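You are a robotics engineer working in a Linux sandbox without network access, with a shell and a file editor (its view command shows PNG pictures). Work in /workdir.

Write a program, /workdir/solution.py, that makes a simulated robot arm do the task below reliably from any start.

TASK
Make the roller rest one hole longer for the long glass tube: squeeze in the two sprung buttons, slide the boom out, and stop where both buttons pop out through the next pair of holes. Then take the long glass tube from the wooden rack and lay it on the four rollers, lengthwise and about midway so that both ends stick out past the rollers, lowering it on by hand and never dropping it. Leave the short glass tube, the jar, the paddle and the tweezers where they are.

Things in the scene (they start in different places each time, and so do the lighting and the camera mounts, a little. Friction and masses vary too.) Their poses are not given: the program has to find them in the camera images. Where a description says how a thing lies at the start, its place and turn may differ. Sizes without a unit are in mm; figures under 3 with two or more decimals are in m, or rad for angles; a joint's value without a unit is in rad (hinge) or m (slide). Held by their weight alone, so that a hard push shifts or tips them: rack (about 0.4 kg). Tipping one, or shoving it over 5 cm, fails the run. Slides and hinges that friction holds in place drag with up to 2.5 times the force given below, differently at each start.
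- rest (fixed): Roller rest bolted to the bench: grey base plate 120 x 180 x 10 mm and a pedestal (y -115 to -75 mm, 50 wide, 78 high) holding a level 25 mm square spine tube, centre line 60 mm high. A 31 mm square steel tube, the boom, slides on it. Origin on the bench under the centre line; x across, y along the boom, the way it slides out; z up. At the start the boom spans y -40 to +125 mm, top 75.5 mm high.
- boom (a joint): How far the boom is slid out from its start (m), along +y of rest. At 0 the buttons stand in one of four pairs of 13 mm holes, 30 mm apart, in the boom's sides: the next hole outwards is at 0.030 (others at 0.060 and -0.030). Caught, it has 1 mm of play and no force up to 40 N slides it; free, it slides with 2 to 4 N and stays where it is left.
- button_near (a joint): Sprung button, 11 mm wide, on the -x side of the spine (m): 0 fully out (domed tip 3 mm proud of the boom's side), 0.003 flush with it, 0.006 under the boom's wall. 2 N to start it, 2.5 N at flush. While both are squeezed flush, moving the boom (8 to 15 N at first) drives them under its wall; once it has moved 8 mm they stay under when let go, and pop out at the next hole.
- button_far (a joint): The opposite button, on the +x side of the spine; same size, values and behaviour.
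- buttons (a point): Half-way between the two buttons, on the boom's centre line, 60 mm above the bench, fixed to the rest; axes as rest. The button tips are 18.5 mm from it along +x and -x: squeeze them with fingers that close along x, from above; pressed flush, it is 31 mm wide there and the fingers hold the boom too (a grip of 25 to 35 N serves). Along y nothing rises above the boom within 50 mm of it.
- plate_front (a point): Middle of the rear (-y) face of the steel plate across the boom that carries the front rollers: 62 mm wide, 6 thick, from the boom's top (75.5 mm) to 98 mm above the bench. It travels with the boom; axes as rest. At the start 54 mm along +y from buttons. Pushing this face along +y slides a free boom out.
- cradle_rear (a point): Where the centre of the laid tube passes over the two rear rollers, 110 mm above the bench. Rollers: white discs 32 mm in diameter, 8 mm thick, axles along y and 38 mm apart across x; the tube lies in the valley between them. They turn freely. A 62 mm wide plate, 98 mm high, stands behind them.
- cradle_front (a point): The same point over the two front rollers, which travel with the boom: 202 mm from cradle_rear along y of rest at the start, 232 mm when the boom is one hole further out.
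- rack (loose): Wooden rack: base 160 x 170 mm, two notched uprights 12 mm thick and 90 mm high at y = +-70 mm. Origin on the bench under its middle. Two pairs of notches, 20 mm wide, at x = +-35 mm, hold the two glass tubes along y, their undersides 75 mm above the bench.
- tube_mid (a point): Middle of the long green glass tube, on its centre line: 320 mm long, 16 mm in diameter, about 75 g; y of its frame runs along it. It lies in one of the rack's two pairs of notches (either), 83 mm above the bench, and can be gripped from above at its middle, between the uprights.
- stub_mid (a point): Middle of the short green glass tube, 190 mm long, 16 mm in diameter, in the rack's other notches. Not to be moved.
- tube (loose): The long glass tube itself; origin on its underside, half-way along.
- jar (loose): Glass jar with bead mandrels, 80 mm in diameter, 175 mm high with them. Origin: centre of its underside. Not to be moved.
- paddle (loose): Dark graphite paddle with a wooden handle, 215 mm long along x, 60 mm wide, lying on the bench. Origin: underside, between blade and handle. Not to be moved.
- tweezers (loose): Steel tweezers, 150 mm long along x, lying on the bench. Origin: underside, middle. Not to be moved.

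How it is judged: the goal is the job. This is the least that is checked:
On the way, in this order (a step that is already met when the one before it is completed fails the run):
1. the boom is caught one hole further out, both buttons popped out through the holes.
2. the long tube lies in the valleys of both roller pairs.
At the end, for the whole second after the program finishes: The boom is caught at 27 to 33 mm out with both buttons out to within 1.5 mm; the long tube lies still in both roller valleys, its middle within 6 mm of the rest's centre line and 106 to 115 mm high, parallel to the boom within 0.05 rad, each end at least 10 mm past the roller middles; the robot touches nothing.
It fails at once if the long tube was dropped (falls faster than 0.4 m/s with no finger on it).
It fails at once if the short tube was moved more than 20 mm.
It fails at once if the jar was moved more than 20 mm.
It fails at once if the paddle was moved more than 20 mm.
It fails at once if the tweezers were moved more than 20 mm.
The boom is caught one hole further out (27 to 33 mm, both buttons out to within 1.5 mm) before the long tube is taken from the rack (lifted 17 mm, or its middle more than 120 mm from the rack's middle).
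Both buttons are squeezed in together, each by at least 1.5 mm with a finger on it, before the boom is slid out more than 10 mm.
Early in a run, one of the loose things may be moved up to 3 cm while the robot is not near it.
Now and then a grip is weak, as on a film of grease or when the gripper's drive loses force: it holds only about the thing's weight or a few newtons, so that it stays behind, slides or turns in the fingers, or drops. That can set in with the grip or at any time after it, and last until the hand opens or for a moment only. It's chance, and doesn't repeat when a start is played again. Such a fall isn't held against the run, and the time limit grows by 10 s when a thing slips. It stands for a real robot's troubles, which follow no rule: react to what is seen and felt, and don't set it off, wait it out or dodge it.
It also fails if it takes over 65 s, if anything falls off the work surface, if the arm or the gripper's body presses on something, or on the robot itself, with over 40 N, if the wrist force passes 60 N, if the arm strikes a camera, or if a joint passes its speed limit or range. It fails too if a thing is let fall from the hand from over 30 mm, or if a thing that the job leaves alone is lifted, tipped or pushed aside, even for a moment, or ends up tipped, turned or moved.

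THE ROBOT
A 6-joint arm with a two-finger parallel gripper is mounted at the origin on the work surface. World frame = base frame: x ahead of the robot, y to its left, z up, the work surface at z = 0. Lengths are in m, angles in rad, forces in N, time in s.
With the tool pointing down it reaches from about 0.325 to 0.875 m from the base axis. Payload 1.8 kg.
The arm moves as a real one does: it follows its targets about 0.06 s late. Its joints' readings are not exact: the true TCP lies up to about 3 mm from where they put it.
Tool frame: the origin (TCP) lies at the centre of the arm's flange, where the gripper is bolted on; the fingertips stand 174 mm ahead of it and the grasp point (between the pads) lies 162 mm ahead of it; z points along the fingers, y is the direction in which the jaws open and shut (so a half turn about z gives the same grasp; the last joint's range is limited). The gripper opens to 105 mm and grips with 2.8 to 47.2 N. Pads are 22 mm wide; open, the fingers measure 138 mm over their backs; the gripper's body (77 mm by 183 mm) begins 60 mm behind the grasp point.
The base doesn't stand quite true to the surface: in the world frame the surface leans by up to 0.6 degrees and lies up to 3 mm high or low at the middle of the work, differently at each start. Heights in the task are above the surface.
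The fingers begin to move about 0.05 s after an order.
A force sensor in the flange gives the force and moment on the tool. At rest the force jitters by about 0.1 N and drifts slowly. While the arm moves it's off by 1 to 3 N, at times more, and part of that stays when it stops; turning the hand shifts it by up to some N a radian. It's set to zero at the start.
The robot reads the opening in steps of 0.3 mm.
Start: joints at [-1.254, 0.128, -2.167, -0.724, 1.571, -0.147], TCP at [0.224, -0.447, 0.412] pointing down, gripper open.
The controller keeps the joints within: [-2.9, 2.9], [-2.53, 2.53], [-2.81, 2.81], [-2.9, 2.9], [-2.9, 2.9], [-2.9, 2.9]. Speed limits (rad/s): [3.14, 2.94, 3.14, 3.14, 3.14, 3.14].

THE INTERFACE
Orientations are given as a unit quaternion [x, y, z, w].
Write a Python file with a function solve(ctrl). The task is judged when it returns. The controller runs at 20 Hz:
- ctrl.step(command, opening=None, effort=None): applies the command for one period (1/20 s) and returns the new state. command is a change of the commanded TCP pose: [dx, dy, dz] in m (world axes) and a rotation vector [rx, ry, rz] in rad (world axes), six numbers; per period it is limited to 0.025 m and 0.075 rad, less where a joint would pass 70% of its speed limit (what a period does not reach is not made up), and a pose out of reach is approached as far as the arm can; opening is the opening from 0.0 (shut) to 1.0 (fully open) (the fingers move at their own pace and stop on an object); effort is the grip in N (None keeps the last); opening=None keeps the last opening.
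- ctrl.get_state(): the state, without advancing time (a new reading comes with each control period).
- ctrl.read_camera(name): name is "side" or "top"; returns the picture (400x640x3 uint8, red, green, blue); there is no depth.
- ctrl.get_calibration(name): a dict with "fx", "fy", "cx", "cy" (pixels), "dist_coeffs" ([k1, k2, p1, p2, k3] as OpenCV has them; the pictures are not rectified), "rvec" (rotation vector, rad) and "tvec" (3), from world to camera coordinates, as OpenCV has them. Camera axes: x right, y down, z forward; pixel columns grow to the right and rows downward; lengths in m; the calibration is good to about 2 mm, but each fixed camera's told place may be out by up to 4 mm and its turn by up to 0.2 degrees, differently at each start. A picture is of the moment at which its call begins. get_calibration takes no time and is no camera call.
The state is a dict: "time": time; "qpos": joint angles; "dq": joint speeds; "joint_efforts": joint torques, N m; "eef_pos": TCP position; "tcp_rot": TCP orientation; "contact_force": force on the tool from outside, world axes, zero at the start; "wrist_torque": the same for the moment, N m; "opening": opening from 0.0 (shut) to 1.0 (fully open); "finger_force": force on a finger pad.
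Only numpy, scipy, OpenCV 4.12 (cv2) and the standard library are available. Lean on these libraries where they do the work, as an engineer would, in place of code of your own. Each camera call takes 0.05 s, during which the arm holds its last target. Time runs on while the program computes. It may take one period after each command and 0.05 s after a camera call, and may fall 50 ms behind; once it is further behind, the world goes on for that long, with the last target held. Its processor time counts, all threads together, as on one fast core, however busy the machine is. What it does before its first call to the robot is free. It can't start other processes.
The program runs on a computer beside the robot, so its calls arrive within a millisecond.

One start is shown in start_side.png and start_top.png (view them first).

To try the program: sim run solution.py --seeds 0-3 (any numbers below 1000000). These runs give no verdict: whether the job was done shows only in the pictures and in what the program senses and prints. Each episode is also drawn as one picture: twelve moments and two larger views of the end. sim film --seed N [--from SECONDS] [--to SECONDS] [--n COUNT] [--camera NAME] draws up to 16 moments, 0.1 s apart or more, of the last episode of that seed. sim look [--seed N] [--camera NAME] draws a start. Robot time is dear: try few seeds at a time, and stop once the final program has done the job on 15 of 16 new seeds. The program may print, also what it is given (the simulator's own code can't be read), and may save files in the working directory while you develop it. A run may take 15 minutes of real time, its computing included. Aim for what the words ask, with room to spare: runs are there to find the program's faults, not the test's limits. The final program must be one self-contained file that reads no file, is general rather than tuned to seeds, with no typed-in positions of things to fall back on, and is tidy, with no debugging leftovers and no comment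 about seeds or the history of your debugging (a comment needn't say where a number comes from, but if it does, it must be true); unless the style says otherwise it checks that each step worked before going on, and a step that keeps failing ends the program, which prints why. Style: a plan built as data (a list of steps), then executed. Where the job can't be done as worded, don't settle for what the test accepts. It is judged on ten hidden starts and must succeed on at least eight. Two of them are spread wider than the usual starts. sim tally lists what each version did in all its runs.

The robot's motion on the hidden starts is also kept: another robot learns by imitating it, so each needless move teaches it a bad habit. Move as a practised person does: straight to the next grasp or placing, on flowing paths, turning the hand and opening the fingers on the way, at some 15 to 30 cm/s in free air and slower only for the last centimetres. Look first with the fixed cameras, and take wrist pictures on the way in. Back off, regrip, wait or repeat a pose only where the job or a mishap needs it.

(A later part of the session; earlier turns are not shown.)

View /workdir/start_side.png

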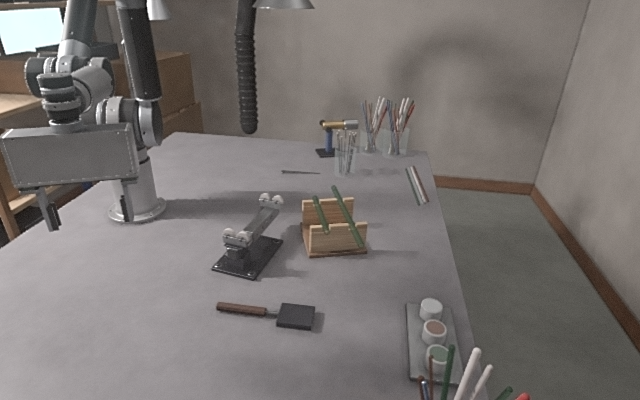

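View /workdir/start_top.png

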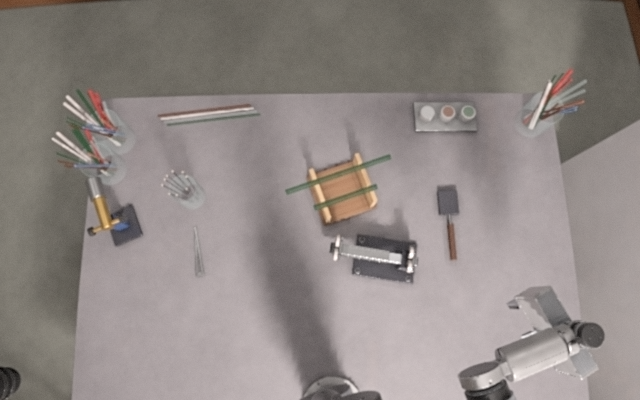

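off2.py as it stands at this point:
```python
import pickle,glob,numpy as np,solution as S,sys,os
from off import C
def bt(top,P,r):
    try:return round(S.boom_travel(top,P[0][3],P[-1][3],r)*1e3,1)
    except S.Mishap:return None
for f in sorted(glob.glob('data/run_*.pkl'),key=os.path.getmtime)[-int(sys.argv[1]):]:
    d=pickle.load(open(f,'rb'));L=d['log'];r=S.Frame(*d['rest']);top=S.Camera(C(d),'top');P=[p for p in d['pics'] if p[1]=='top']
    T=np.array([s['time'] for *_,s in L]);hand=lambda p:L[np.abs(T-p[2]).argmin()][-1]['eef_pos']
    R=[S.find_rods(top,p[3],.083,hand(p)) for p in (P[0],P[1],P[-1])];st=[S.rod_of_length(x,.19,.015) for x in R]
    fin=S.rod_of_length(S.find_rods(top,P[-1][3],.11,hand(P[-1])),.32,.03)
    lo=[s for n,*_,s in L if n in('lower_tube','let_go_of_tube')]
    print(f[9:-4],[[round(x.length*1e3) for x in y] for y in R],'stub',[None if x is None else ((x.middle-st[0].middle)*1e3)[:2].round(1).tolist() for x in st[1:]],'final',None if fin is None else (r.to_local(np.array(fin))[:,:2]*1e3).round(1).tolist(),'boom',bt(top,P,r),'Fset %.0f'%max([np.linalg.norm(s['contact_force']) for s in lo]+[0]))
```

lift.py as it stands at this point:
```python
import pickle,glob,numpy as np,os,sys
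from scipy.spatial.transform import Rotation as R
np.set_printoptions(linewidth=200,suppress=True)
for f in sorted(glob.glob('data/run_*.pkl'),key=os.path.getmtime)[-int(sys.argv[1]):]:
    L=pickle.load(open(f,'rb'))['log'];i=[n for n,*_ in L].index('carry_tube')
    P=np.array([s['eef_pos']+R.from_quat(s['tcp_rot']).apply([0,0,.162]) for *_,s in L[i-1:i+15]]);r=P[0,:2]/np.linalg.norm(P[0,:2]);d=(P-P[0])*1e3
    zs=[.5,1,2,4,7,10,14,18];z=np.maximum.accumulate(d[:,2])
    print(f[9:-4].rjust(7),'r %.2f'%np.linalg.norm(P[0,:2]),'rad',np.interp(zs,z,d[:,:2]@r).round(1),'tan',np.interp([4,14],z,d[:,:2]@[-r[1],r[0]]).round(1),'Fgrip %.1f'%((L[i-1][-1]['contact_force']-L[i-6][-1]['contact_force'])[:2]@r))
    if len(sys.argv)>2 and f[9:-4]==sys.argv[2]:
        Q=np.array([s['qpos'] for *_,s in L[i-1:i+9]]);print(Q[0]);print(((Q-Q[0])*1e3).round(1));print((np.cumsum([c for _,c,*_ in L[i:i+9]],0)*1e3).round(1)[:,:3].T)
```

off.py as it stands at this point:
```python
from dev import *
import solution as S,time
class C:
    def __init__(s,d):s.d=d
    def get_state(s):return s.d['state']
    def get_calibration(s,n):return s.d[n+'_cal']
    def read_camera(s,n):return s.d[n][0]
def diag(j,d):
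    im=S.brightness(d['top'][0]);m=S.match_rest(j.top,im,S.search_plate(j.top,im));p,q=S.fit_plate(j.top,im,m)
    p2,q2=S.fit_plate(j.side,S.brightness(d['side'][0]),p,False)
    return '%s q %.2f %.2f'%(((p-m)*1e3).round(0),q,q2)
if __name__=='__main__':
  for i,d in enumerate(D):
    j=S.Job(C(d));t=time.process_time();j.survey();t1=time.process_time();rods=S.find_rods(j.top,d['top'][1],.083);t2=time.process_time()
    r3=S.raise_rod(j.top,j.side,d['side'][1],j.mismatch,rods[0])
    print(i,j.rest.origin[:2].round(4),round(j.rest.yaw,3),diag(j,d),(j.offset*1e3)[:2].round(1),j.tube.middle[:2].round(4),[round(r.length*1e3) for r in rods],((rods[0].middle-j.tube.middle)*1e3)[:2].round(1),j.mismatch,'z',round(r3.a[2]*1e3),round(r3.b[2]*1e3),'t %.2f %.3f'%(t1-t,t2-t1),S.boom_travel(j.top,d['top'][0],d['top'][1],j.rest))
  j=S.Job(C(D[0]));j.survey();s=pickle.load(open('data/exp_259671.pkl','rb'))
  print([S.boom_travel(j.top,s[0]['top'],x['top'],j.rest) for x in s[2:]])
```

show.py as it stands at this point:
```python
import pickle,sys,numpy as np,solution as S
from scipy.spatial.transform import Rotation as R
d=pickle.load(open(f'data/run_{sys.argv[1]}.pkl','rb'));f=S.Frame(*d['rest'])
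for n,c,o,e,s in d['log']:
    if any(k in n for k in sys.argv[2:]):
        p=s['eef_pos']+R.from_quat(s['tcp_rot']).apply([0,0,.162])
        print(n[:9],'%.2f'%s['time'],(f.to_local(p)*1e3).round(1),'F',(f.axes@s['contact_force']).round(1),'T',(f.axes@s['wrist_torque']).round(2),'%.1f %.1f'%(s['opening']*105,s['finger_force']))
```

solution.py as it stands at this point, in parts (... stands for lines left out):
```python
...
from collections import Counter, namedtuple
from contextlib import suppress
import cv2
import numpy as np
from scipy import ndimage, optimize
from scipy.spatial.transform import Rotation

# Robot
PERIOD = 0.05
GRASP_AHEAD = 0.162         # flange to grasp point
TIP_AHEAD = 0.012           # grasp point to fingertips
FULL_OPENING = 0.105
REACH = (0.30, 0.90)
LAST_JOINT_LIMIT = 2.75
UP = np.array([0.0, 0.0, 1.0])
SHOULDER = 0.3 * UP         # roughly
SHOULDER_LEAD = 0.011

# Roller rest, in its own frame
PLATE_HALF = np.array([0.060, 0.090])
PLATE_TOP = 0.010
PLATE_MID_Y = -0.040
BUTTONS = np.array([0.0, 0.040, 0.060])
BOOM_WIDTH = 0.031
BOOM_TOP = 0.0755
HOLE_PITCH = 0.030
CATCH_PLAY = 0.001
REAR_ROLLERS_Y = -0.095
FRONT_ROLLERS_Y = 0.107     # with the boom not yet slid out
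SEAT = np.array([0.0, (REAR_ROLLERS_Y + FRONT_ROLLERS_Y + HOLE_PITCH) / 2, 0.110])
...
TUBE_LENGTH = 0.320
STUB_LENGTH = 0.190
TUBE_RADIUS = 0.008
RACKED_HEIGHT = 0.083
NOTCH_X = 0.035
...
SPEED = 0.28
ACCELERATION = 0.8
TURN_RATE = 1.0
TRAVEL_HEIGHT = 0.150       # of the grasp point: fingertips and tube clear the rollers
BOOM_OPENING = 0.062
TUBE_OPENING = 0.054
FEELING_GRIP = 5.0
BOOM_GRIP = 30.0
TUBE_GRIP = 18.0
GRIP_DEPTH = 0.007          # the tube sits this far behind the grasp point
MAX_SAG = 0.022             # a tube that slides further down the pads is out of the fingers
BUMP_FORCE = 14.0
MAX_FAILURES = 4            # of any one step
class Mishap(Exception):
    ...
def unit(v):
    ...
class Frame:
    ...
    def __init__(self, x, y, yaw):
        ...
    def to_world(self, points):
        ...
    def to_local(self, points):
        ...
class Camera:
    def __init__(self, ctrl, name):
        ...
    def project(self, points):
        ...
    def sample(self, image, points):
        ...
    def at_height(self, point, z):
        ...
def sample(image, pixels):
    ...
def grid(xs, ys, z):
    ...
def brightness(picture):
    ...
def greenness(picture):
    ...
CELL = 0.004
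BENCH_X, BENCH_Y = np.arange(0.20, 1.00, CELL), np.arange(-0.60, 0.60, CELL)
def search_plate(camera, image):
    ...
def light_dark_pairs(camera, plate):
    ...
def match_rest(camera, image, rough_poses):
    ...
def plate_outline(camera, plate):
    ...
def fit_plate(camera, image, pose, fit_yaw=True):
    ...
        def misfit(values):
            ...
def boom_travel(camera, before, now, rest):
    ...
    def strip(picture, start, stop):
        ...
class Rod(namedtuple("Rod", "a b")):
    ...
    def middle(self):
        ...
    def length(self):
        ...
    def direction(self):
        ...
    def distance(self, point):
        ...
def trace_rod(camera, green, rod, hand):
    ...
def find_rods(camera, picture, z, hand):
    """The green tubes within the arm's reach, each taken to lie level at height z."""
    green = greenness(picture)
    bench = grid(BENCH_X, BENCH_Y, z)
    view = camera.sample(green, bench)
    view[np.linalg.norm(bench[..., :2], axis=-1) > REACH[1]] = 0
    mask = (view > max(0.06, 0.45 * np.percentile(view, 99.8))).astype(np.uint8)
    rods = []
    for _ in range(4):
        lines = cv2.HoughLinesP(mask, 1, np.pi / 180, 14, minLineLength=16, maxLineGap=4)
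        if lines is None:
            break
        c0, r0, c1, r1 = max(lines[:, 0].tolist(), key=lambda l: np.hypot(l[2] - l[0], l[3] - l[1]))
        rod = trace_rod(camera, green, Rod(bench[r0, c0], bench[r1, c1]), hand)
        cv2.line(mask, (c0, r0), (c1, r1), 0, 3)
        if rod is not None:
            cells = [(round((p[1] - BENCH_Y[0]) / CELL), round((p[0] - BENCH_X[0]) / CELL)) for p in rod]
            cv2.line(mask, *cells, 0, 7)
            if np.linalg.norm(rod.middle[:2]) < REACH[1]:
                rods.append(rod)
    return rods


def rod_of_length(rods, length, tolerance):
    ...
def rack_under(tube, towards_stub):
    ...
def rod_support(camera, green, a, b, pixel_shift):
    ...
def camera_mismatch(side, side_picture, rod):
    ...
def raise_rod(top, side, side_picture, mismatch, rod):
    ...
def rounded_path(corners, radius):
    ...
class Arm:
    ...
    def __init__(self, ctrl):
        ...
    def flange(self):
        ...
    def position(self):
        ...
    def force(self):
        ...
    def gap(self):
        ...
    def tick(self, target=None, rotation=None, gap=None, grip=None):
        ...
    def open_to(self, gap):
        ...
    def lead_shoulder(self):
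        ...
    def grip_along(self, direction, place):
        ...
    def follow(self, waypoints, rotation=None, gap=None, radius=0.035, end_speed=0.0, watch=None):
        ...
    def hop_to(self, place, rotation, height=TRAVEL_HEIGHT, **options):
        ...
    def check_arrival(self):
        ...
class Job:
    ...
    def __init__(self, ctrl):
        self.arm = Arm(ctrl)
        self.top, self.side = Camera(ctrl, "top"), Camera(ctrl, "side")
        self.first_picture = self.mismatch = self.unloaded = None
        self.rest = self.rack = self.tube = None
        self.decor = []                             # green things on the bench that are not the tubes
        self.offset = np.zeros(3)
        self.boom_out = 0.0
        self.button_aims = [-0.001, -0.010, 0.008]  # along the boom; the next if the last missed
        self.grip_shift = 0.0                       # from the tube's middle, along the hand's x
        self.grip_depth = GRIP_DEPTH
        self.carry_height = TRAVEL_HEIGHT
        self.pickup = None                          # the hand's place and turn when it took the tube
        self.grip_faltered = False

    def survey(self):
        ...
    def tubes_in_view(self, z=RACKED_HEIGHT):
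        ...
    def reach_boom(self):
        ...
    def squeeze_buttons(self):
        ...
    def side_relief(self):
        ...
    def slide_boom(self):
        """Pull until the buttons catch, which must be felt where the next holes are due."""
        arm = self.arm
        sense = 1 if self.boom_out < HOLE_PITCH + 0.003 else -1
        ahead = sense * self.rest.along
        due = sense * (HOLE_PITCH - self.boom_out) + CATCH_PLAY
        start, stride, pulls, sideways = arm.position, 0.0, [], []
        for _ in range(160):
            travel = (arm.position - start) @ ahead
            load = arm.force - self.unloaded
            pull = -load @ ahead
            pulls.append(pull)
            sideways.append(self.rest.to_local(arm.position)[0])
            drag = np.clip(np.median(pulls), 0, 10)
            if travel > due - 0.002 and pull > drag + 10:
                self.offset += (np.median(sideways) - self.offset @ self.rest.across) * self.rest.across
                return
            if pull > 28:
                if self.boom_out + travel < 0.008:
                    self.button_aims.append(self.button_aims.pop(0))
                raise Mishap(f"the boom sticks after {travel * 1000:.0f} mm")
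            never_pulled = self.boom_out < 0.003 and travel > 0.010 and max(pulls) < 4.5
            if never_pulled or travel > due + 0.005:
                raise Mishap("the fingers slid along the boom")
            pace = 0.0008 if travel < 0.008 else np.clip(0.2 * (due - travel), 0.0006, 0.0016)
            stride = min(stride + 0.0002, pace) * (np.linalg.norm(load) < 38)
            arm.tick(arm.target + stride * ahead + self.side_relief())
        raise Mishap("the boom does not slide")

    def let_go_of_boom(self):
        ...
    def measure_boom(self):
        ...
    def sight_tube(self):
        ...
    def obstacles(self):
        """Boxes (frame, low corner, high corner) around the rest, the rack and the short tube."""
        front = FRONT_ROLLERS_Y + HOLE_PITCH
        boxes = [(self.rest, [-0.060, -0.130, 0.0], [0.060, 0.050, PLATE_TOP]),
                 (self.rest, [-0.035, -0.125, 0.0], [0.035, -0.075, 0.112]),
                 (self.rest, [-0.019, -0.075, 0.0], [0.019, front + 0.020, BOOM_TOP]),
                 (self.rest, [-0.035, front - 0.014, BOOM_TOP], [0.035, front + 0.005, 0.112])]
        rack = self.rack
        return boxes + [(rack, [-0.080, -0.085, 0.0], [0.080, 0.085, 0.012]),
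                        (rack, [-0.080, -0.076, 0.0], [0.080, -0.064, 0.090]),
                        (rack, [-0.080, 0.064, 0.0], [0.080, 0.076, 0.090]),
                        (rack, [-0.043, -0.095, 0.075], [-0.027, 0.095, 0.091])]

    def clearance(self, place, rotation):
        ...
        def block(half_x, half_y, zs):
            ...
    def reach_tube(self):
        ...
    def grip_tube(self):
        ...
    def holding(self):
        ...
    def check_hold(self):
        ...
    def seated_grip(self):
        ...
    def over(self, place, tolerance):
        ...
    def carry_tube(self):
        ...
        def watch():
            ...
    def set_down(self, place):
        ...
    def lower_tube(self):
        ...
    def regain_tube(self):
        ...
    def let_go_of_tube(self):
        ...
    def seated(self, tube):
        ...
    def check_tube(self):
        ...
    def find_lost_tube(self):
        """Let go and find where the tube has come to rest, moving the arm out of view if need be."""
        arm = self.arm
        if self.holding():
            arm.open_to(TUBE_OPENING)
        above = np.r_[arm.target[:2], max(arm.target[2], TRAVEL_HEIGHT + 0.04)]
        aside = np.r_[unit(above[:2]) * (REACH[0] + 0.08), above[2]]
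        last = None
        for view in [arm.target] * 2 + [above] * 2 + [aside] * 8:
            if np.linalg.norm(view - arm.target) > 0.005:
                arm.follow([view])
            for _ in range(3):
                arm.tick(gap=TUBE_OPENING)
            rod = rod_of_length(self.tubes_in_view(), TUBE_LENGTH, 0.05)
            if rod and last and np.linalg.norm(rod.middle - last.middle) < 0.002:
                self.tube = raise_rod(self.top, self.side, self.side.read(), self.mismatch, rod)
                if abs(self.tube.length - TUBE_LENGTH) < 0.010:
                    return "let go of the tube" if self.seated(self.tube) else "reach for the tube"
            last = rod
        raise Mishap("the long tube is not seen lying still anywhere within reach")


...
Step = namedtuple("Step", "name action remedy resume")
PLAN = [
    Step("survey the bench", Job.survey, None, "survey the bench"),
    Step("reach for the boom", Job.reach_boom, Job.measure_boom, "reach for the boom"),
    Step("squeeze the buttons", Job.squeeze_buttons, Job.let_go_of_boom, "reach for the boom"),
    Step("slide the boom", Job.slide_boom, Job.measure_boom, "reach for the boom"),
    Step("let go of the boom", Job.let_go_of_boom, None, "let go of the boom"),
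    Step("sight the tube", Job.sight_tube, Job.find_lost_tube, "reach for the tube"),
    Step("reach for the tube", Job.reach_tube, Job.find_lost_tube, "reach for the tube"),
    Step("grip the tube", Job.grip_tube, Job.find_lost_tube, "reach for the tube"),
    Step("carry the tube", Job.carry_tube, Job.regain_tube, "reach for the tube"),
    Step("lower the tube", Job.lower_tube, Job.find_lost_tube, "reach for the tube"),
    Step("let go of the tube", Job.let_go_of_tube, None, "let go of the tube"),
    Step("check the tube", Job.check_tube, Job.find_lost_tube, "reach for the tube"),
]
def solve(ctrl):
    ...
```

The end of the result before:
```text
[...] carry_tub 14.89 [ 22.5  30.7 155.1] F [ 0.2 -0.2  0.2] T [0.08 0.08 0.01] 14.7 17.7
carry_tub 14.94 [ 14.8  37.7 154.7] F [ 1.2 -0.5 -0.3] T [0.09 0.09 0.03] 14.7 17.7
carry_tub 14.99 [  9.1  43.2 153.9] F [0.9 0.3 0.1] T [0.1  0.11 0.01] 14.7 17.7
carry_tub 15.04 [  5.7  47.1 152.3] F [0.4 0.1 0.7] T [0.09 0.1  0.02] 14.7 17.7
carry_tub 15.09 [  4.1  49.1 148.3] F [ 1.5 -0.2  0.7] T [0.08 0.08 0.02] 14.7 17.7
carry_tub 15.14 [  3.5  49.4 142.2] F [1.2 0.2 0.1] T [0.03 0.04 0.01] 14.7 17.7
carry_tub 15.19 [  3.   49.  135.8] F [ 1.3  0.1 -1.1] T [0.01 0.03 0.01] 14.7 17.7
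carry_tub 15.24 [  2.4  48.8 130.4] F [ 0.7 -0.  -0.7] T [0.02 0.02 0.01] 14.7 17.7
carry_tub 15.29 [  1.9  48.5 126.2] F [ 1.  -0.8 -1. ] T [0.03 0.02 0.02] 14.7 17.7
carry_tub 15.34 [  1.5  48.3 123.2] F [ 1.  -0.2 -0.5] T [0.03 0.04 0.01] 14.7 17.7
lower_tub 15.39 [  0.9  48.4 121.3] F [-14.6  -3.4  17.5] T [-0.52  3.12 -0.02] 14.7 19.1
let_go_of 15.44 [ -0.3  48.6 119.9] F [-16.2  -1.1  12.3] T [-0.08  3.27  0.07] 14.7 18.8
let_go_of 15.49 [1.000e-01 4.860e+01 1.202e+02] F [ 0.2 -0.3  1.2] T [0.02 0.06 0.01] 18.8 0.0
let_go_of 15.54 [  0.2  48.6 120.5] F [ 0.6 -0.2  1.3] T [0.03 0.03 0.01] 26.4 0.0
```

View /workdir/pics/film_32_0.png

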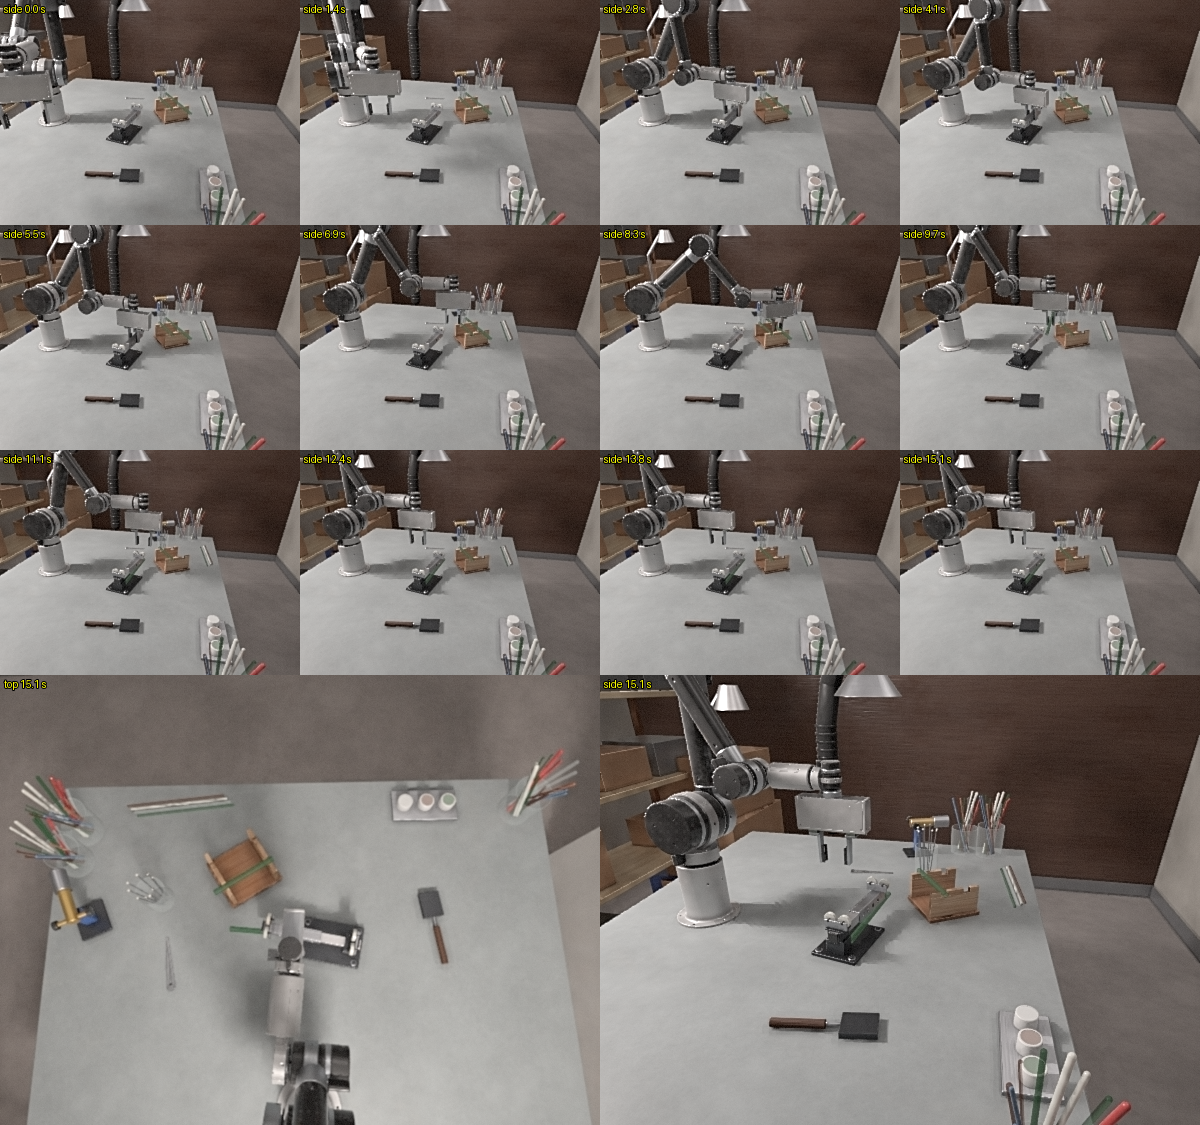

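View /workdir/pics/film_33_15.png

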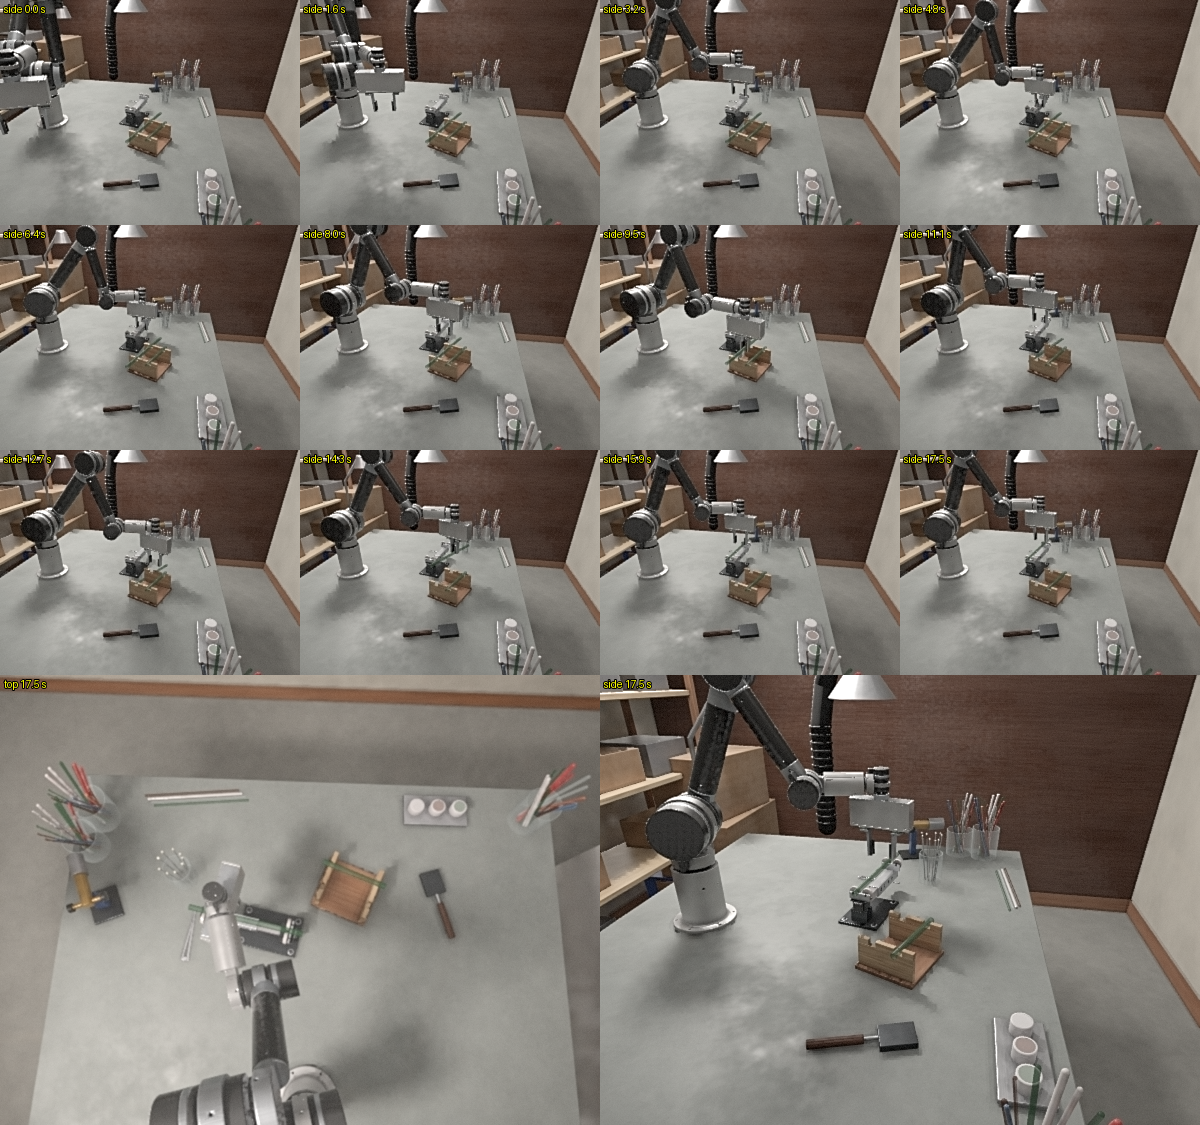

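```bash
cd /workdir; python3 - <<'E'
s=open('solution.py').read()
def rep(a,b):
    global s
    assert s.count(a)==1,(a,s.count(a)); s=s.replace(a,b)
rep('''        aside = np.r_[unit(above[:2]) * (REACH[0] + 0.08), above[2]]
''','')
rep("[aside] * 8","[self.out_of_view] * 8")
rep('''        self.top, self.side =''','''        self.out_of_view = self.arm.position
        self.top, self.side =''')
rep("REACH = (0.30, 0.90)","REACH = 0.90")
s=s.replace("REACH[1]","REACH")
rep("SHOULDER_LEAD = 0.011","SHOULDER_LEAD = 0.010")
rep("HOLE_PITCH + 0.003 else","HOLE_PITCH + 0.0045 else")
rep("    for _ in range(4):\n        lines","    for _ in range(6):\n        lines")
rep('''        rack = self.rack
        return boxes + [(rack, [-0.080, -0.085, 0.0], [0.080, 0.085, 0.012]),
                        (rack, [-0.080, -0.076, 0.0], [0.080, -0.064, 0.090]),
                        (rack, [-0.080, 0.064, 0.0], [0.080, 0.076, 0.090]),
                        (rack, [-0.043, -0.095, 0.075], [-0.027, 0.095, 0.091])]
''','')
rep('''        boxes = [(self.rest, [-0.060, -0.130, 0.0], [0.060, 0.050, PLATE_TOP]),
                 (self.rest, [-0.035, -0.125, 0.0], [0.035, -0.075, 0.112]),
                 (self.rest, [-0.019, -0.075, 0.0], [0.019, front + 0.020, BOOM_TOP]),
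                 (self.rest, [-0.035, front - 0.014, BOOM_TOP], [0.035, front + 0.005, 0.112])]
''','''        return [(self.rest, [-0.060, -0.130, 0.0], [0.060, 0.050, PLATE_TOP]),
                (self.rest, [-0.035, -0.125, 0.0], [0.035, -0.075, 0.112]),
                (self.rest, [-0.019, -0.075, 0.0], [0.019, front + 0.020, BOOM_TOP]),
                (self.rest, [-0.035, front - 0.014, BOOM_TOP], [0.035, front + 0.005, 0.112]),
                (self.rack, [-0.080, -0.085, 0.0], [0.080, 0.085, 0.012]),
                (self.rack, [-0.080, -0.076, 0.0], [0.080, -0.064, 0.090]),
                (self.rack, [-0.080, 0.064, 0.0], [0.080, 0.076, 0.090]),
                (self.rack, [-0.043, -0.095, 0.075], [-0.027, 0.095, 0.091])]
''')
open('solution.py','w').write(s)
E
cat solution.py wrap.txt > devrun.py; sim run devrun.py --seeds 100-107 | grep -v -E "drawn|printed"; python3 off2.py 8; python3 lift.py 8
```

```text
seed 100: ran (12.4 s, 0.3 s of it while the program computed)
  peaks (forces smoothed over 0.04 s; joint_speed as a share of its limit): {'wrist_N': 25.64, 'joint_speed': 0.4}
    done: the boom is caught one hole further out and the tube lies on the rollers
    186766 survey@0.0 reach_boom@0.4 squeeze_buttons@3.0 slide_boom@3.5 let_go_of_boom@5.3 sight_tube@5.5 reach_tube@5.5 grip_tube@7.6 carry_tube@8.0 lower_tube@9.9 let_go_of_tube@10.2 check_tube@11.1
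    offset [-0.6  0.8  0. ] boom 0.0
seed 101: ran (12.52 s, 0.32 s of it while the program computed)
  peaks (forces smoothed over 0.04 s; joint_speed as a share of its limit): {'wrist_N': 17.43, 'joint_speed': 0.31}
    done: the boom is caught one hole further out and the tube lies on the rollers
    154191 survey@0.0 reach_boom@0.4 squeeze_buttons@3.3 slide_boom@3.8 let_go_of_boom@5.7 sight_tube@5.9 reach_tube@5.9 grip_tube@7.8 carry_tube@8.1 lower_tube@9.9 let_go_of_tube@10.3 check_tube@11.2
    offset [-1.7 -1.8  0. ] boom 0.0
seed 102: ran (12.59 s, 0.29 s of it while the program computed)
  peaks (forces smoothed over 0.04 s; joint_speed as a share of its limit): {'wrist_N': 22.85, 'joint_speed': 0.38}
    done: the boom is caught one hole further out and the tube lies on the rollers
    263338 survey@0.0 reach_boom@0.4 squeeze_buttons@3.3 slide_boom@3.9 let_go_of_boom@5.7 sight_tube@5.9 reach_tube@5.9 grip_tube@8.0 carry_tube@8.3 lower_tube@10.1 let_go_of_tube@10.4 check_tube@11.2
    offset [-4.  -3.5  0. ] boom 0.0
seed 103: ran (13.33 s, 0.28 s of it while the program computed)
  peaks (forces smoothed over 0.04 s; joint_speed as a share of its limit): {'wrist_N': 20.03, 'joint_speed': 0.33}
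    done: the boom is caught one hole further out and the tube lies on the rollers
    281054 survey@0.0 reach_boom@0.4 squeeze_buttons@3.5 slide_boom@3.9 let_go_of_boom@5.8 sight_tube@6.0 reach_tube@6.0 grip_tube@8.4 carry_tube@8.7 lower_tube@10.7 let_go_of_tube@11.1 check_tube@12.0
    offset [-2.5  0.7  0. ] boom 0.0
seed 104: ran (7.31 s, 0.31 s of it while the program computed)
  peaks (forces smoothed over 0.04 s; joint_speed as a share of its limit): {'wrist_N': 5.8, 'joint_speed': 0.71}
    reach for the boom: the arm did not reach its target
    stopped: no way to recover, the front rollers cannot be made out
    96619 survey@0.0 reach_boom@0.4 measure_boom@4.5
    offset [0. 0. 0.] boom 0.0
seed 105: ran (13.38 s, 0.33 s of it while the program computed)
  peaks (forces smoothed over 0.04 s; joint_speed as a share of its limit): {'wrist_N': 20.62, 'joint_speed': 0.34}
    done: the boom is caught one hole further out and the tube lies on the rollers
    228734 survey@0.0 reach_boom@0.4 squeeze_buttons@3.7 slide_boom@4.3 let_go_of_boom@6.2 sight_tube@6.4 reach_tube@6.4 grip_tube@8.6 carry_tube@9.0 lower_tube@10.8 let_go_of_tube@11.2 check_tube@12.0
    offset [-9.6 -0.   0. ] boom 0.0
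seed 106: ran (12.42 s, 0.27 s of it while the program computed)
  peaks (forces smoothed over 0.04 s; joint_speed as a share of its limit): {'wrist_N': 30.9, 'joint_speed': 0.37}
    done: the boom is caught one hole further out and the tube lies on the rollers
    23709 survey@0.0 reach_boom@0.4 squeeze_buttons@3.0 slide_boom@3.6 let_go_of_boom@5.3 sight_tube@5.5 reach_tube@5.6 grip_tube@7.5 carry_tube@7.9 lower_tube@9.7 let_go_of_tube@10.2 check_tube@11.1
    offset [-0.6 -1.7  0. ] boom 0.0
seed 107: ran (28.27 s, 0.37 s of it while the program computed)
  peaks (forces smoothed over 0.04 s; joint_speed as a share of its limit): {'wrist_N': 30.15, 'joint_speed': 0.32}
    check the tube: the tube is not seen lying on the rollers
    grip the tube: the grip on the tube is weak
    grip the tube: the grip on the tube is weak
    grip the tube: the grip on the tube is weak
    grip the tube: the grip on the tube is weak
    stopped: 'grip the tube' failed 4 times
    124835 survey@0.0 reach_boom@0.4 squeeze_buttons@3.6 slide_boom@4.4 let_go_of_boom@6.2 sight_tube@6.4 reach_tube@6.5 grip_tube@8.8 carry_tube@9.2 lower_tube@11.1 let_go_of_tube@11.5 check_tube@12.4 find_lost_tube@12.4 reach_tube@13.8 grip_tube@14.7 find_lost_tube@15.4 reach_tube@16.6 grip_tube@16.8 find_lost_tube@17.5 reach_tube@17.9 grip_tube@18.1 find_lost_tube@18.8 reach_tube@23.8 grip_tube@26.3
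    offset [-2.1 -0.2  0. ] boom 0.0
8 run
281054 [[316, 187], [318, 188], [188, 327]] stub [[-0.1, -0.2], [-5.3, 2.3]] final [[0.6, -137.2], [-1.5, 180.8]] boom 31.0 Fset 9
154191 [[318, 188], [316, 188], [166, 326, 276]] stub [[-0.2, 0.3], None] final [[-0.4, -138.1], [-0.4, 179.9]] boom 31.0 Fset 11
263338 [[319, 190, 278], [318, 189, 278], [188, 279, 326]] stub [[0.1, 0.0], [0.2, 0.2]] final [[1.2, -138.2], [0.7, 179.8]] boom 31.5 Fset 9
186766 [[318, 190], [318, 188, 278], [190, 280, 327]] stub [[-0.2, 1.4], [-1.0, 1.2]] final [[1.3, -138.6], [-0.1, 180.4]] boom 31.0 Fset 27
96619 [[318, 188], [317, 187], [317, 187]] stub [[0.1, -0.5], [0.1, -0.5]] final [[-364.1, 169.6], [-356.6, 479.5]] boom None Fset 0
228734 [[320, 192], [321, 192, 275], [192, 326, 278]] stub [[0.1, -0.4], [0.1, -0.6]] final [[0.3, -136.7], [-2.8, 181.3]] boom 31.5 Fset 16
23709 [[313, 187], [314, 187], [188, 328]] stub [[0.0, -0.1], [-0.4, 0.7]] final [[1.0, -138.9], [-0.6, 181.1]] boom 31.0 Fset 3
124835 [[319, 191], [320, 188], [348, 294]] stub [[-0.3, 1.0], None] final [[3.0, -143.4], [-0.4, 178.6]] boom 31.0 Fset 14
 281054 r 0.67 rad [ 0.1  0.3  0.5  0.9  0.4 -0.  -0.6 -0.8] tan [0.1 0.3] Fgrip -0.1
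 154191 r 0.68 rad [ 0.1  0.3  0.5  1.   0.7  0.2 -0.3 -0.5] tan [0.1 0.2] Fgrip -0.3
 263338 r 0.58 rad [ 0.1  0.3  0.6  1.2  0.8  0.3 -0.2 -0.6] tan [-0.   0.1] Fgrip -0.0
 186766 r 0.68 rad [ 0.1  0.3  0.5  1.   0.7  0.3 -0.2 -0.5] tan [0.1 0.2] Fgrip -0.1
Traceback (most recent call last):
  File "/workdir/lift.py", line 5, in <module>
    L=pickle.load(open(f,'rb'))['log'];i=[n for n,*_ in L].index('carry_tube')
                                         ~~~~~~~~~~~~~~~~~~~~~~~^^^^^^^^^^^^^^
ValueError: 'carry_tube' is not in list
```

```bash
cd /workdir; python3 -c "
import pickle,cv2,numpy as np,solution as S
from off import C
o=[]
for t,ii in ((96619,(0,-1)),(124835,(0,2)),(281054,(0,-1))):
  d=pickle.load(open(f'data/run_{t}.pkl','rb'));P=[p for p in d['pics'] if p[1]=='top'];print(d['rest'])
  top=S.Camera(C(d),'top');r=S.Frame(*d['rest'])
  ims=[P[i][3][...,::-1].copy() for i in ii]
  for p in top.project(r.to_world([[0,-.095,.11],[0,.107,.11],[.06,.05,0],[-.06,.05,0],[.06,-.13,0],[-.06,-.13,0]])):cv2.circle(ims[0],tuple(p.round().astype(int)),1,(0,0,255),-1)
  o.append(np.hstack(ims))
  if t==124835:
    h=[s for n,*_,s in d['log'] if n=='let_go_of_tube'][-1]['eef_pos']
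    for x in S.find_rods(top,P[2][3],.11,h):print(x.length,r.to_local(np.array(x)))
cv2.imwrite('/tmp/a.png',cv2.resize(np.vstack(o),None,fx=1.4,fy=1.4))"; python3 show.py 124835 lower let_go_of_tube | head -14
```

View /tmp/a.png

```text
(np.float64(1.002061630361002), np.float64(-0.3219451630582578), np.float64(0.0031258265348702388))
(np.float64(0.5191774570424086), np.float64(0.09555980929539237), np.float64(0.10213040314351109))
0.2750001457177359 [[ 0.05764616 -0.31703173  0.11      ]
 [-0.00641723 -0.0495977   0.11      ]]
0.2630000012948405 [[0.31507376 0.07011172 0.11      ]
 [0.31492507 0.33311168 0.11      ]]
0.3430000967338484 [[ 0.00697283 -0.16369013  0.11      ]
 [-0.0017543   0.17919892  0.11      ]]
(np.float64(0.4683804058647168), np.float64(0.06366230674663555), np.float64(0.15830814831486004))
lower_tub 11.17 [ -1.5  17.2 110.2] F [ 0.  -0.1 -1. ] T [ 0.    0.01 -0.  ] 15.5 18.0
lower_tub 11.22 [ -1.6  18.1 109.1] F [-0.   0.  -1.1] T [ 0.01  0.01 -0.  ] 15.5 18.0
lower_tub 11.27 [ -1.5  18.8 108.3] F [ 0.  -0.6 -0.9] T [-0.01  0.01 -0.  ] 15.5 18.0
lower_tub 11.32 [ -1.5  19.4 107.5] F [ 0.2 -0.3 -1.1] T [-0.   -0.    0.02] 15.5 18.0
lower_tub 11.37 [ -1.6  19.8 106.6] F [ 0.1 -0.3 -0.7] T [-0.    0.01  0.01] 15.5 18.0
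lower_tub 11.42 [ -1.8  20.1 105.9] F [ 0.1 -0.2 -0.9] T [0.02 0.02 0.01] 15.5 18.0
lower_tub 11.47 [ -1.8  20.4 105.2] F [ 0.1 -0.1 -0.7] T [0.01 0.03 0.  ] 15.5 18.0
lower_tub 11.52 [ -1.7  20.5 104.8] F [-1.7 -0.8  3.6] T [-0.09  0.36 -0.  ] 15.5 18.0
let_go_of 11.57 [ -1.6  20.5 104.6] F [-7.9 -0.1 11.5] T [-0.    1.45  0.  ] 15.5 18.0
let_go_of 11.62 [ -1.7  20.5 104.5] F [-0.3 -0.3  0.7] T [0.03 0.07 0.  ] 19.6 0.0
let_go_of 11.67 [ -1.7  20.5 104.4] F [-0.   0.2  0. ] T [0.03 0.04 0.  ] 27.2 0.0
let_go_of 11.72 [ -1.7  20.5 104.5] F [-0.1 -0.3  0.1] T [ 0.02  0.04 -0.  ] 36.2 0.0
let_go_of 11.77 [ -1.8  20.5 104.3] F [ 0.5 -0.3  1. ] T [ 0.02 -0.01  0.  ] 45.4 0.0
let_go_of 11.82 [ -2.8  20.5 103.6] F [ 0.2 -0.4 -0.4] T [ 0.01 -0.01  0.  ] 50.9 0.0
```

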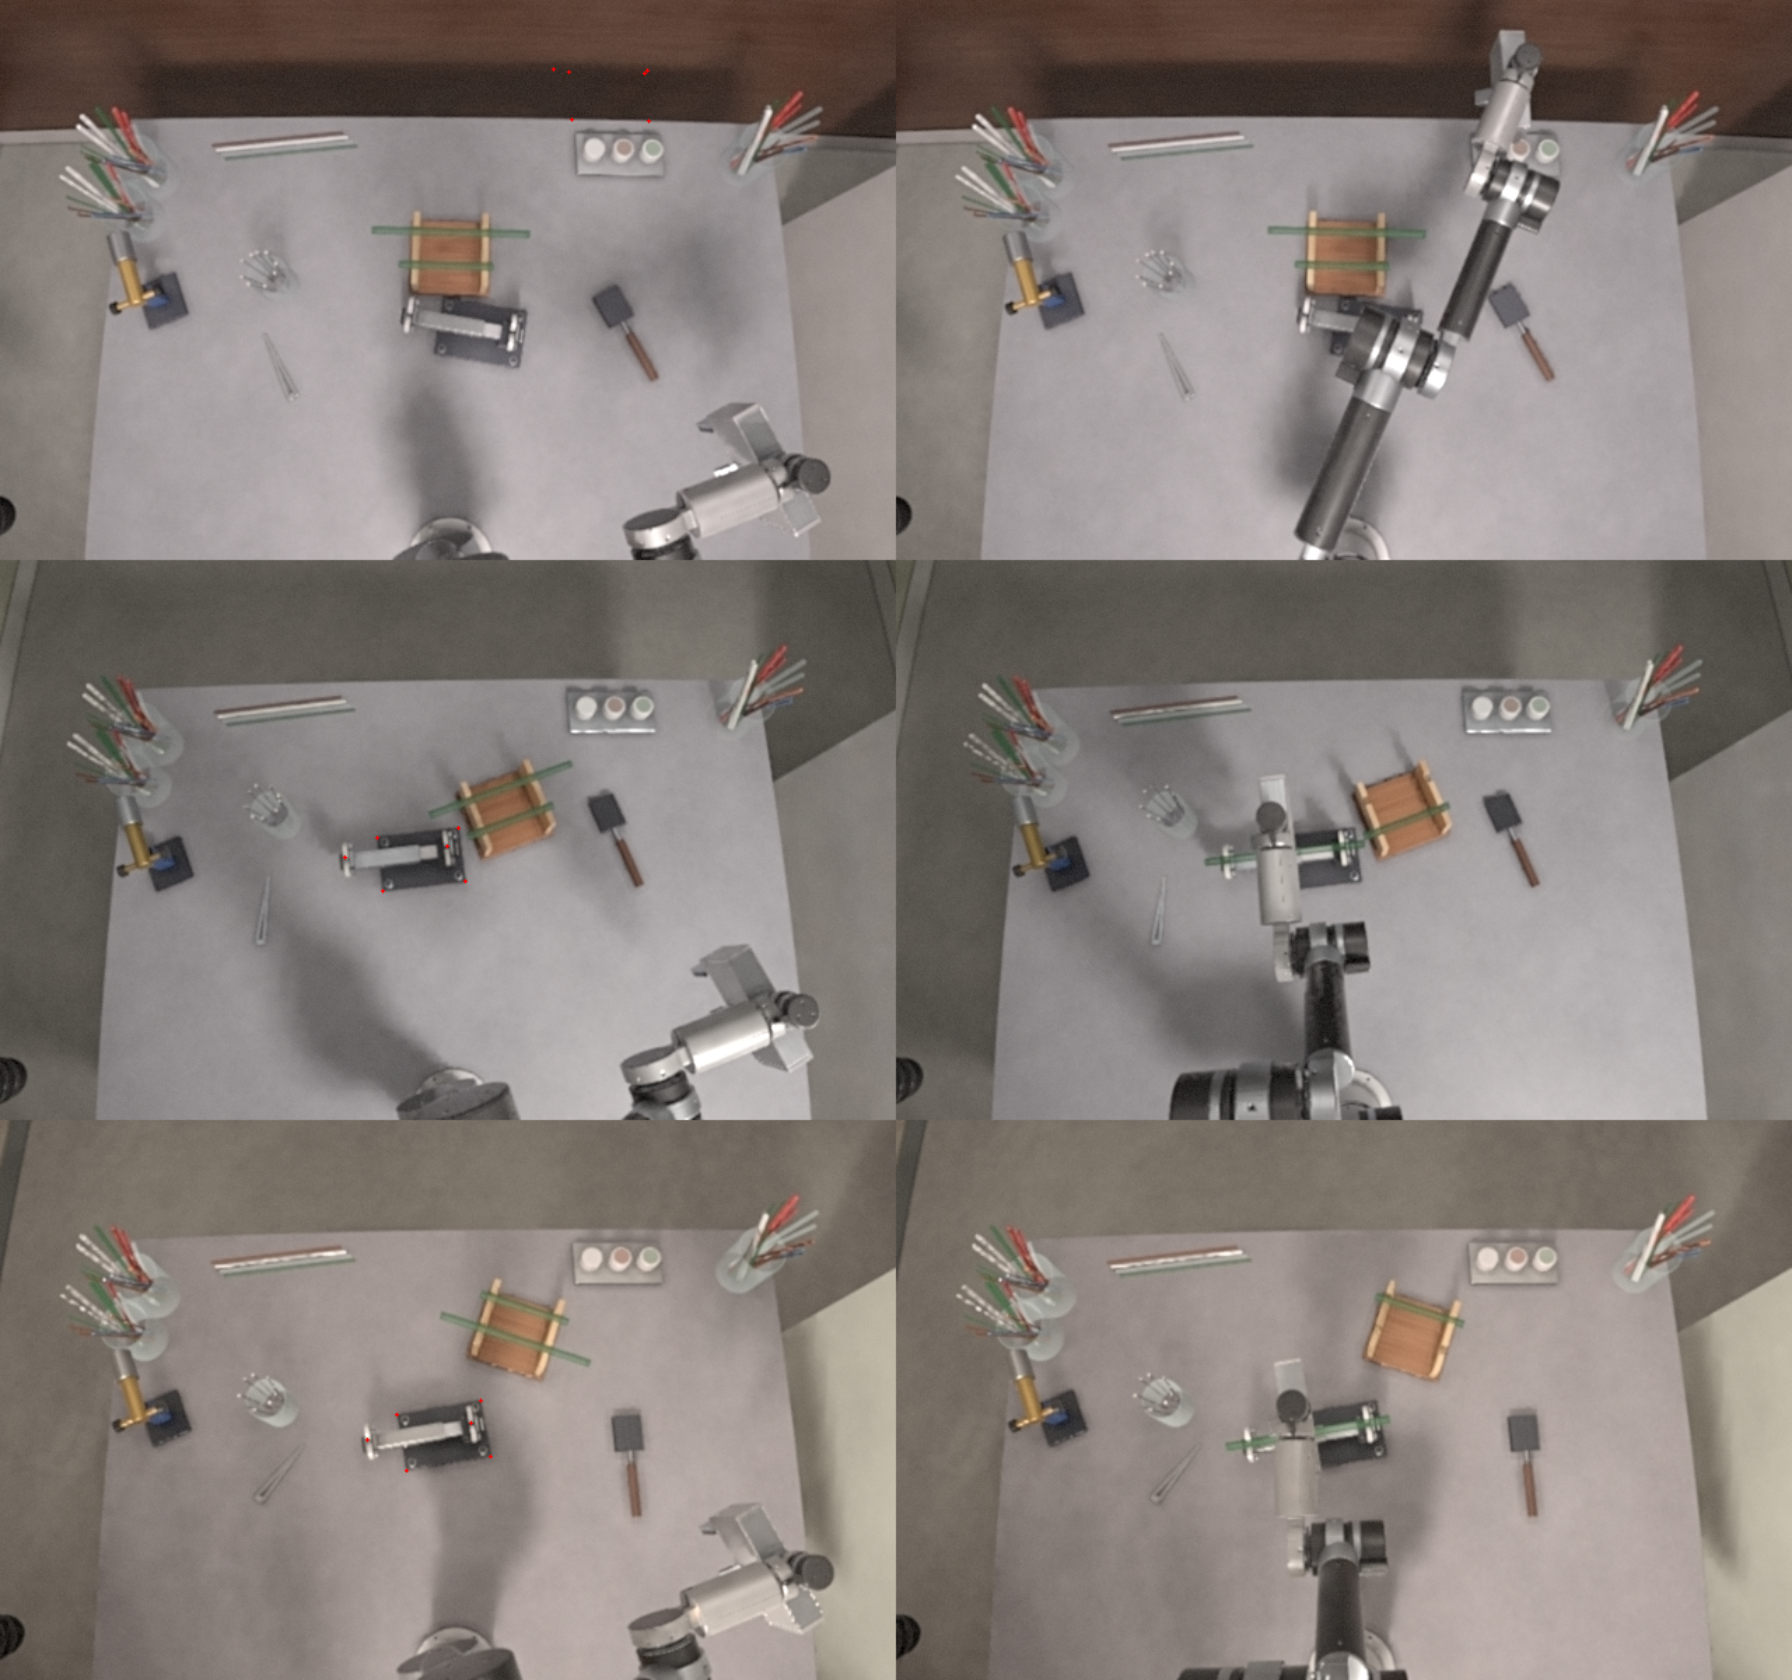

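```bash
cd /workdir; python3 show.py 281054 reach_tube | tail -12;  python3 show.py 281054 grip carry | head -22; python3 -c "
import pickle,cv2,numpy as np,solution as S
from off import C
d=pickle.load(open('data/run_281054.pkl','rb'));P=[p for p in d['pics'] if p[1]=='top']
top=S.Camera(C(d),'top');r=S.Frame(*d['rest']);print(r.to_local(np.array(S.find_rods(top,P[1][3],.083,np.array([.5,.1,.2]))[0])))
a,b=[P[i][3][90:210,300:440,0] for i in (0,-1)]
cv2.imwrite('/tmp/a.png',cv2.resize(np.dstack([a,a,b]),None,fx=6,fy=6,interpolation=cv2.INTER_CUBIC))"
```

View /tmp/a.png

```text
reach_tub 7.83 [ 152.3 -204.2  142.1] F [-1.4 -1.7  2.3] T [-0.08  0.02  0.02] 53.9 0.0
reach_tub 7.88 [ 153.5 -207.4  133.3] F [-0.7 -0.6  2. ] T [-0.06  0.04  0.02] 53.9 0.0
reach_tub 7.93 [ 154.5 -209.3  123.2] F [-0.9 -1.7  1.1] T [-0.07  0.03  0.03] 53.9 0.0
reach_tub 7.98 [ 155.3 -209.9  112.6] F [-0.1 -1.   0.5] T [-0.04  0.04  0.04] 53.9 0.0
reach_tub 8.03 [ 155.7 -210.1  103.1] F [-1.1 -0.7  0.7] T [-0.04  0.04  0.02] 53.9 0.0
reach_tub 8.08 [ 156.  -210.2   95.6] F [-1.9 -1.1 -0.8] T [-0.04  0.06  0.04] 53.9 0.0
reach_tub 8.13 [ 156.4 -210.4   90.1] F [-1.3 -1.  -0.7] T [-0.03  0.05  0.03] 53.9 0.0
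reach_tub 8.18 [ 156.8 -210.6   86.3] F [-1.4 -1.8 -0.1] T [-0.06  0.06  0.04] 53.9 0.0
reach_tub 8.23 [ 157.1 -210.6   83.4] F [-1.  -1.4  0. ] T [-0.03  0.05  0.03] 53.9 0.0
reach_tub 8.28 [ 157.2 -211.    81.1] F [-1.1 -1.4 -0.1] T [-0.03  0.04  0.03] 53.9 0.0
reach_tub 8.33 [ 157.1 -211.6   79.3] F [-1.2 -1.3 -0. ] T [-0.04  0.03  0.03] 53.9 0.0
reach_tub 8.38 [ 156.9 -212.1   78. ] F [-1.  -1.3 -0.1] T [-0.05  0.04  0.03] 53.9 0.0
grip_tube 8.43 [ 156.6 -212.5   77.4] F [-0.9 -1.1  0.1] T [-0.03  0.06  0.04] 53.9 0.0
grip_tube 8.48 [ 156.6 -212.8   77.4] F [-0.9 -1.2  0.7] T [-0.04  0.05  0.03] 49.8 0.0
grip_tube 8.53 [ 156.6 -213.    77.5] F [-0.6 -0.9  0.4] T [-0.04  0.04  0.04] 42.2 0.0
grip_tube 8.58 [ 156.5 -213.1   77.5] F [-0.9 -1.   0.3] T [-0.04  0.05  0.04] 33.5 0.0
grip_tube 8.63 [ 156.5 -213.2   77.5] F [-0.9 -1.   0.9] T [-0.06  0.04  0.04] 24.2 0.1
grip_tube 8.68 [ 156.7 -213.3   77.7] F [-0.6 -1.  -0. ] T [-0.03  0.06  0.02] 15.5 18.5
grip_tube 8.73 [ 156.7 -213.3   77.7] F [-0.8 -0.7  1.2] T [-0.06  0.03  0.03] 15.5 18.0
carry_tub 8.78 [ 156.7 -213.3   77.7] F [-0.8 -0.8  1.1] T [-0.04  0.02  0.02] 15.5 18.0
carry_tub 8.83 [ 156.7 -213.1   77.9] F [-1.2 -0.4 -1.6] T [-0.    0.07  0.02] 15.5 18.0
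carry_tub 8.88 [ 157.1 -213.3   79.1] F [-1.2 -0.9 -1.4] T [-0.03  0.06  0.03] 15.5 18.0
carry_tub 8.93 [ 157.6 -213.5   81.7] F [-0.7 -1.3 -0.9] T [-0.08 -0.01  0.04] 15.5 18.0
carry_tub 8.98 [ 157.  -213.2   85.2] F [-0.8 -0.4 -1. ] T [-0.05  0.04  0.03] 15.5 18.0
carry_tub 9.03 [ 156.3 -212.9   91.2] F [-0.3 -0.8 -1.7] T [-0.02  0.04  0.02] 15.5 18.0
carry_tub 9.08 [ 155.7 -212.6   99.6] F [-0.5 -0.3 -0.6] T [-0.04  0.06  0.04] 15.5 18.0
carry_tub 9.13 [ 155.5 -212.5  110.1] F [-0.8  0.4 -1.8] T [-0.03  0.04  0.03] 15.5 18.0
carry_tub 9.18 [ 155.6 -212.5  122.2] F [-0.8 -0.5 -2. ] T [-0.04 -0.01  0.03] 15.5 18.0
carry_tub 9.23 [ 155.6 -212.5  134.3] F [-0.3 -1.3 -1.6] T [-0.02  0.06  0.03] 15.5 18.0
carry_tub 9.28 [ 155.7 -212.6  145.7] F [ 0.4 -1.7  1. ] T [-0.1  -0.06  0.04] 15.5 18.0
carry_tub 9.33 [ 152.5 -209.8  152.4] F [ 0.2 -2.   1.8] T [-0.15 -0.06  0.02] 15.5 18.0
carry_tub 9.38 [ 146.  -203.   153.7] F [-0.9 -1.9 -0.7] T [-0.11  0.02  0.02] 15.5 18.0
carry_tub 9.43 [ 138.4 -193.5  152.8] F [-0.8 -1.9 -1.1] T [-0.1   0.03  0.04] 15.5 18.0
carry_tub 9.48 [ 130.6 -182.5  151.6] F [-0.2 -2.  -1.7] T [-0.06  0.02  0.03] 15.5 18.0
[[ 0.08284844 -0.35338052  0.083     ]
 [ 0.23542516 -0.07437452  0.083     ]]
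```

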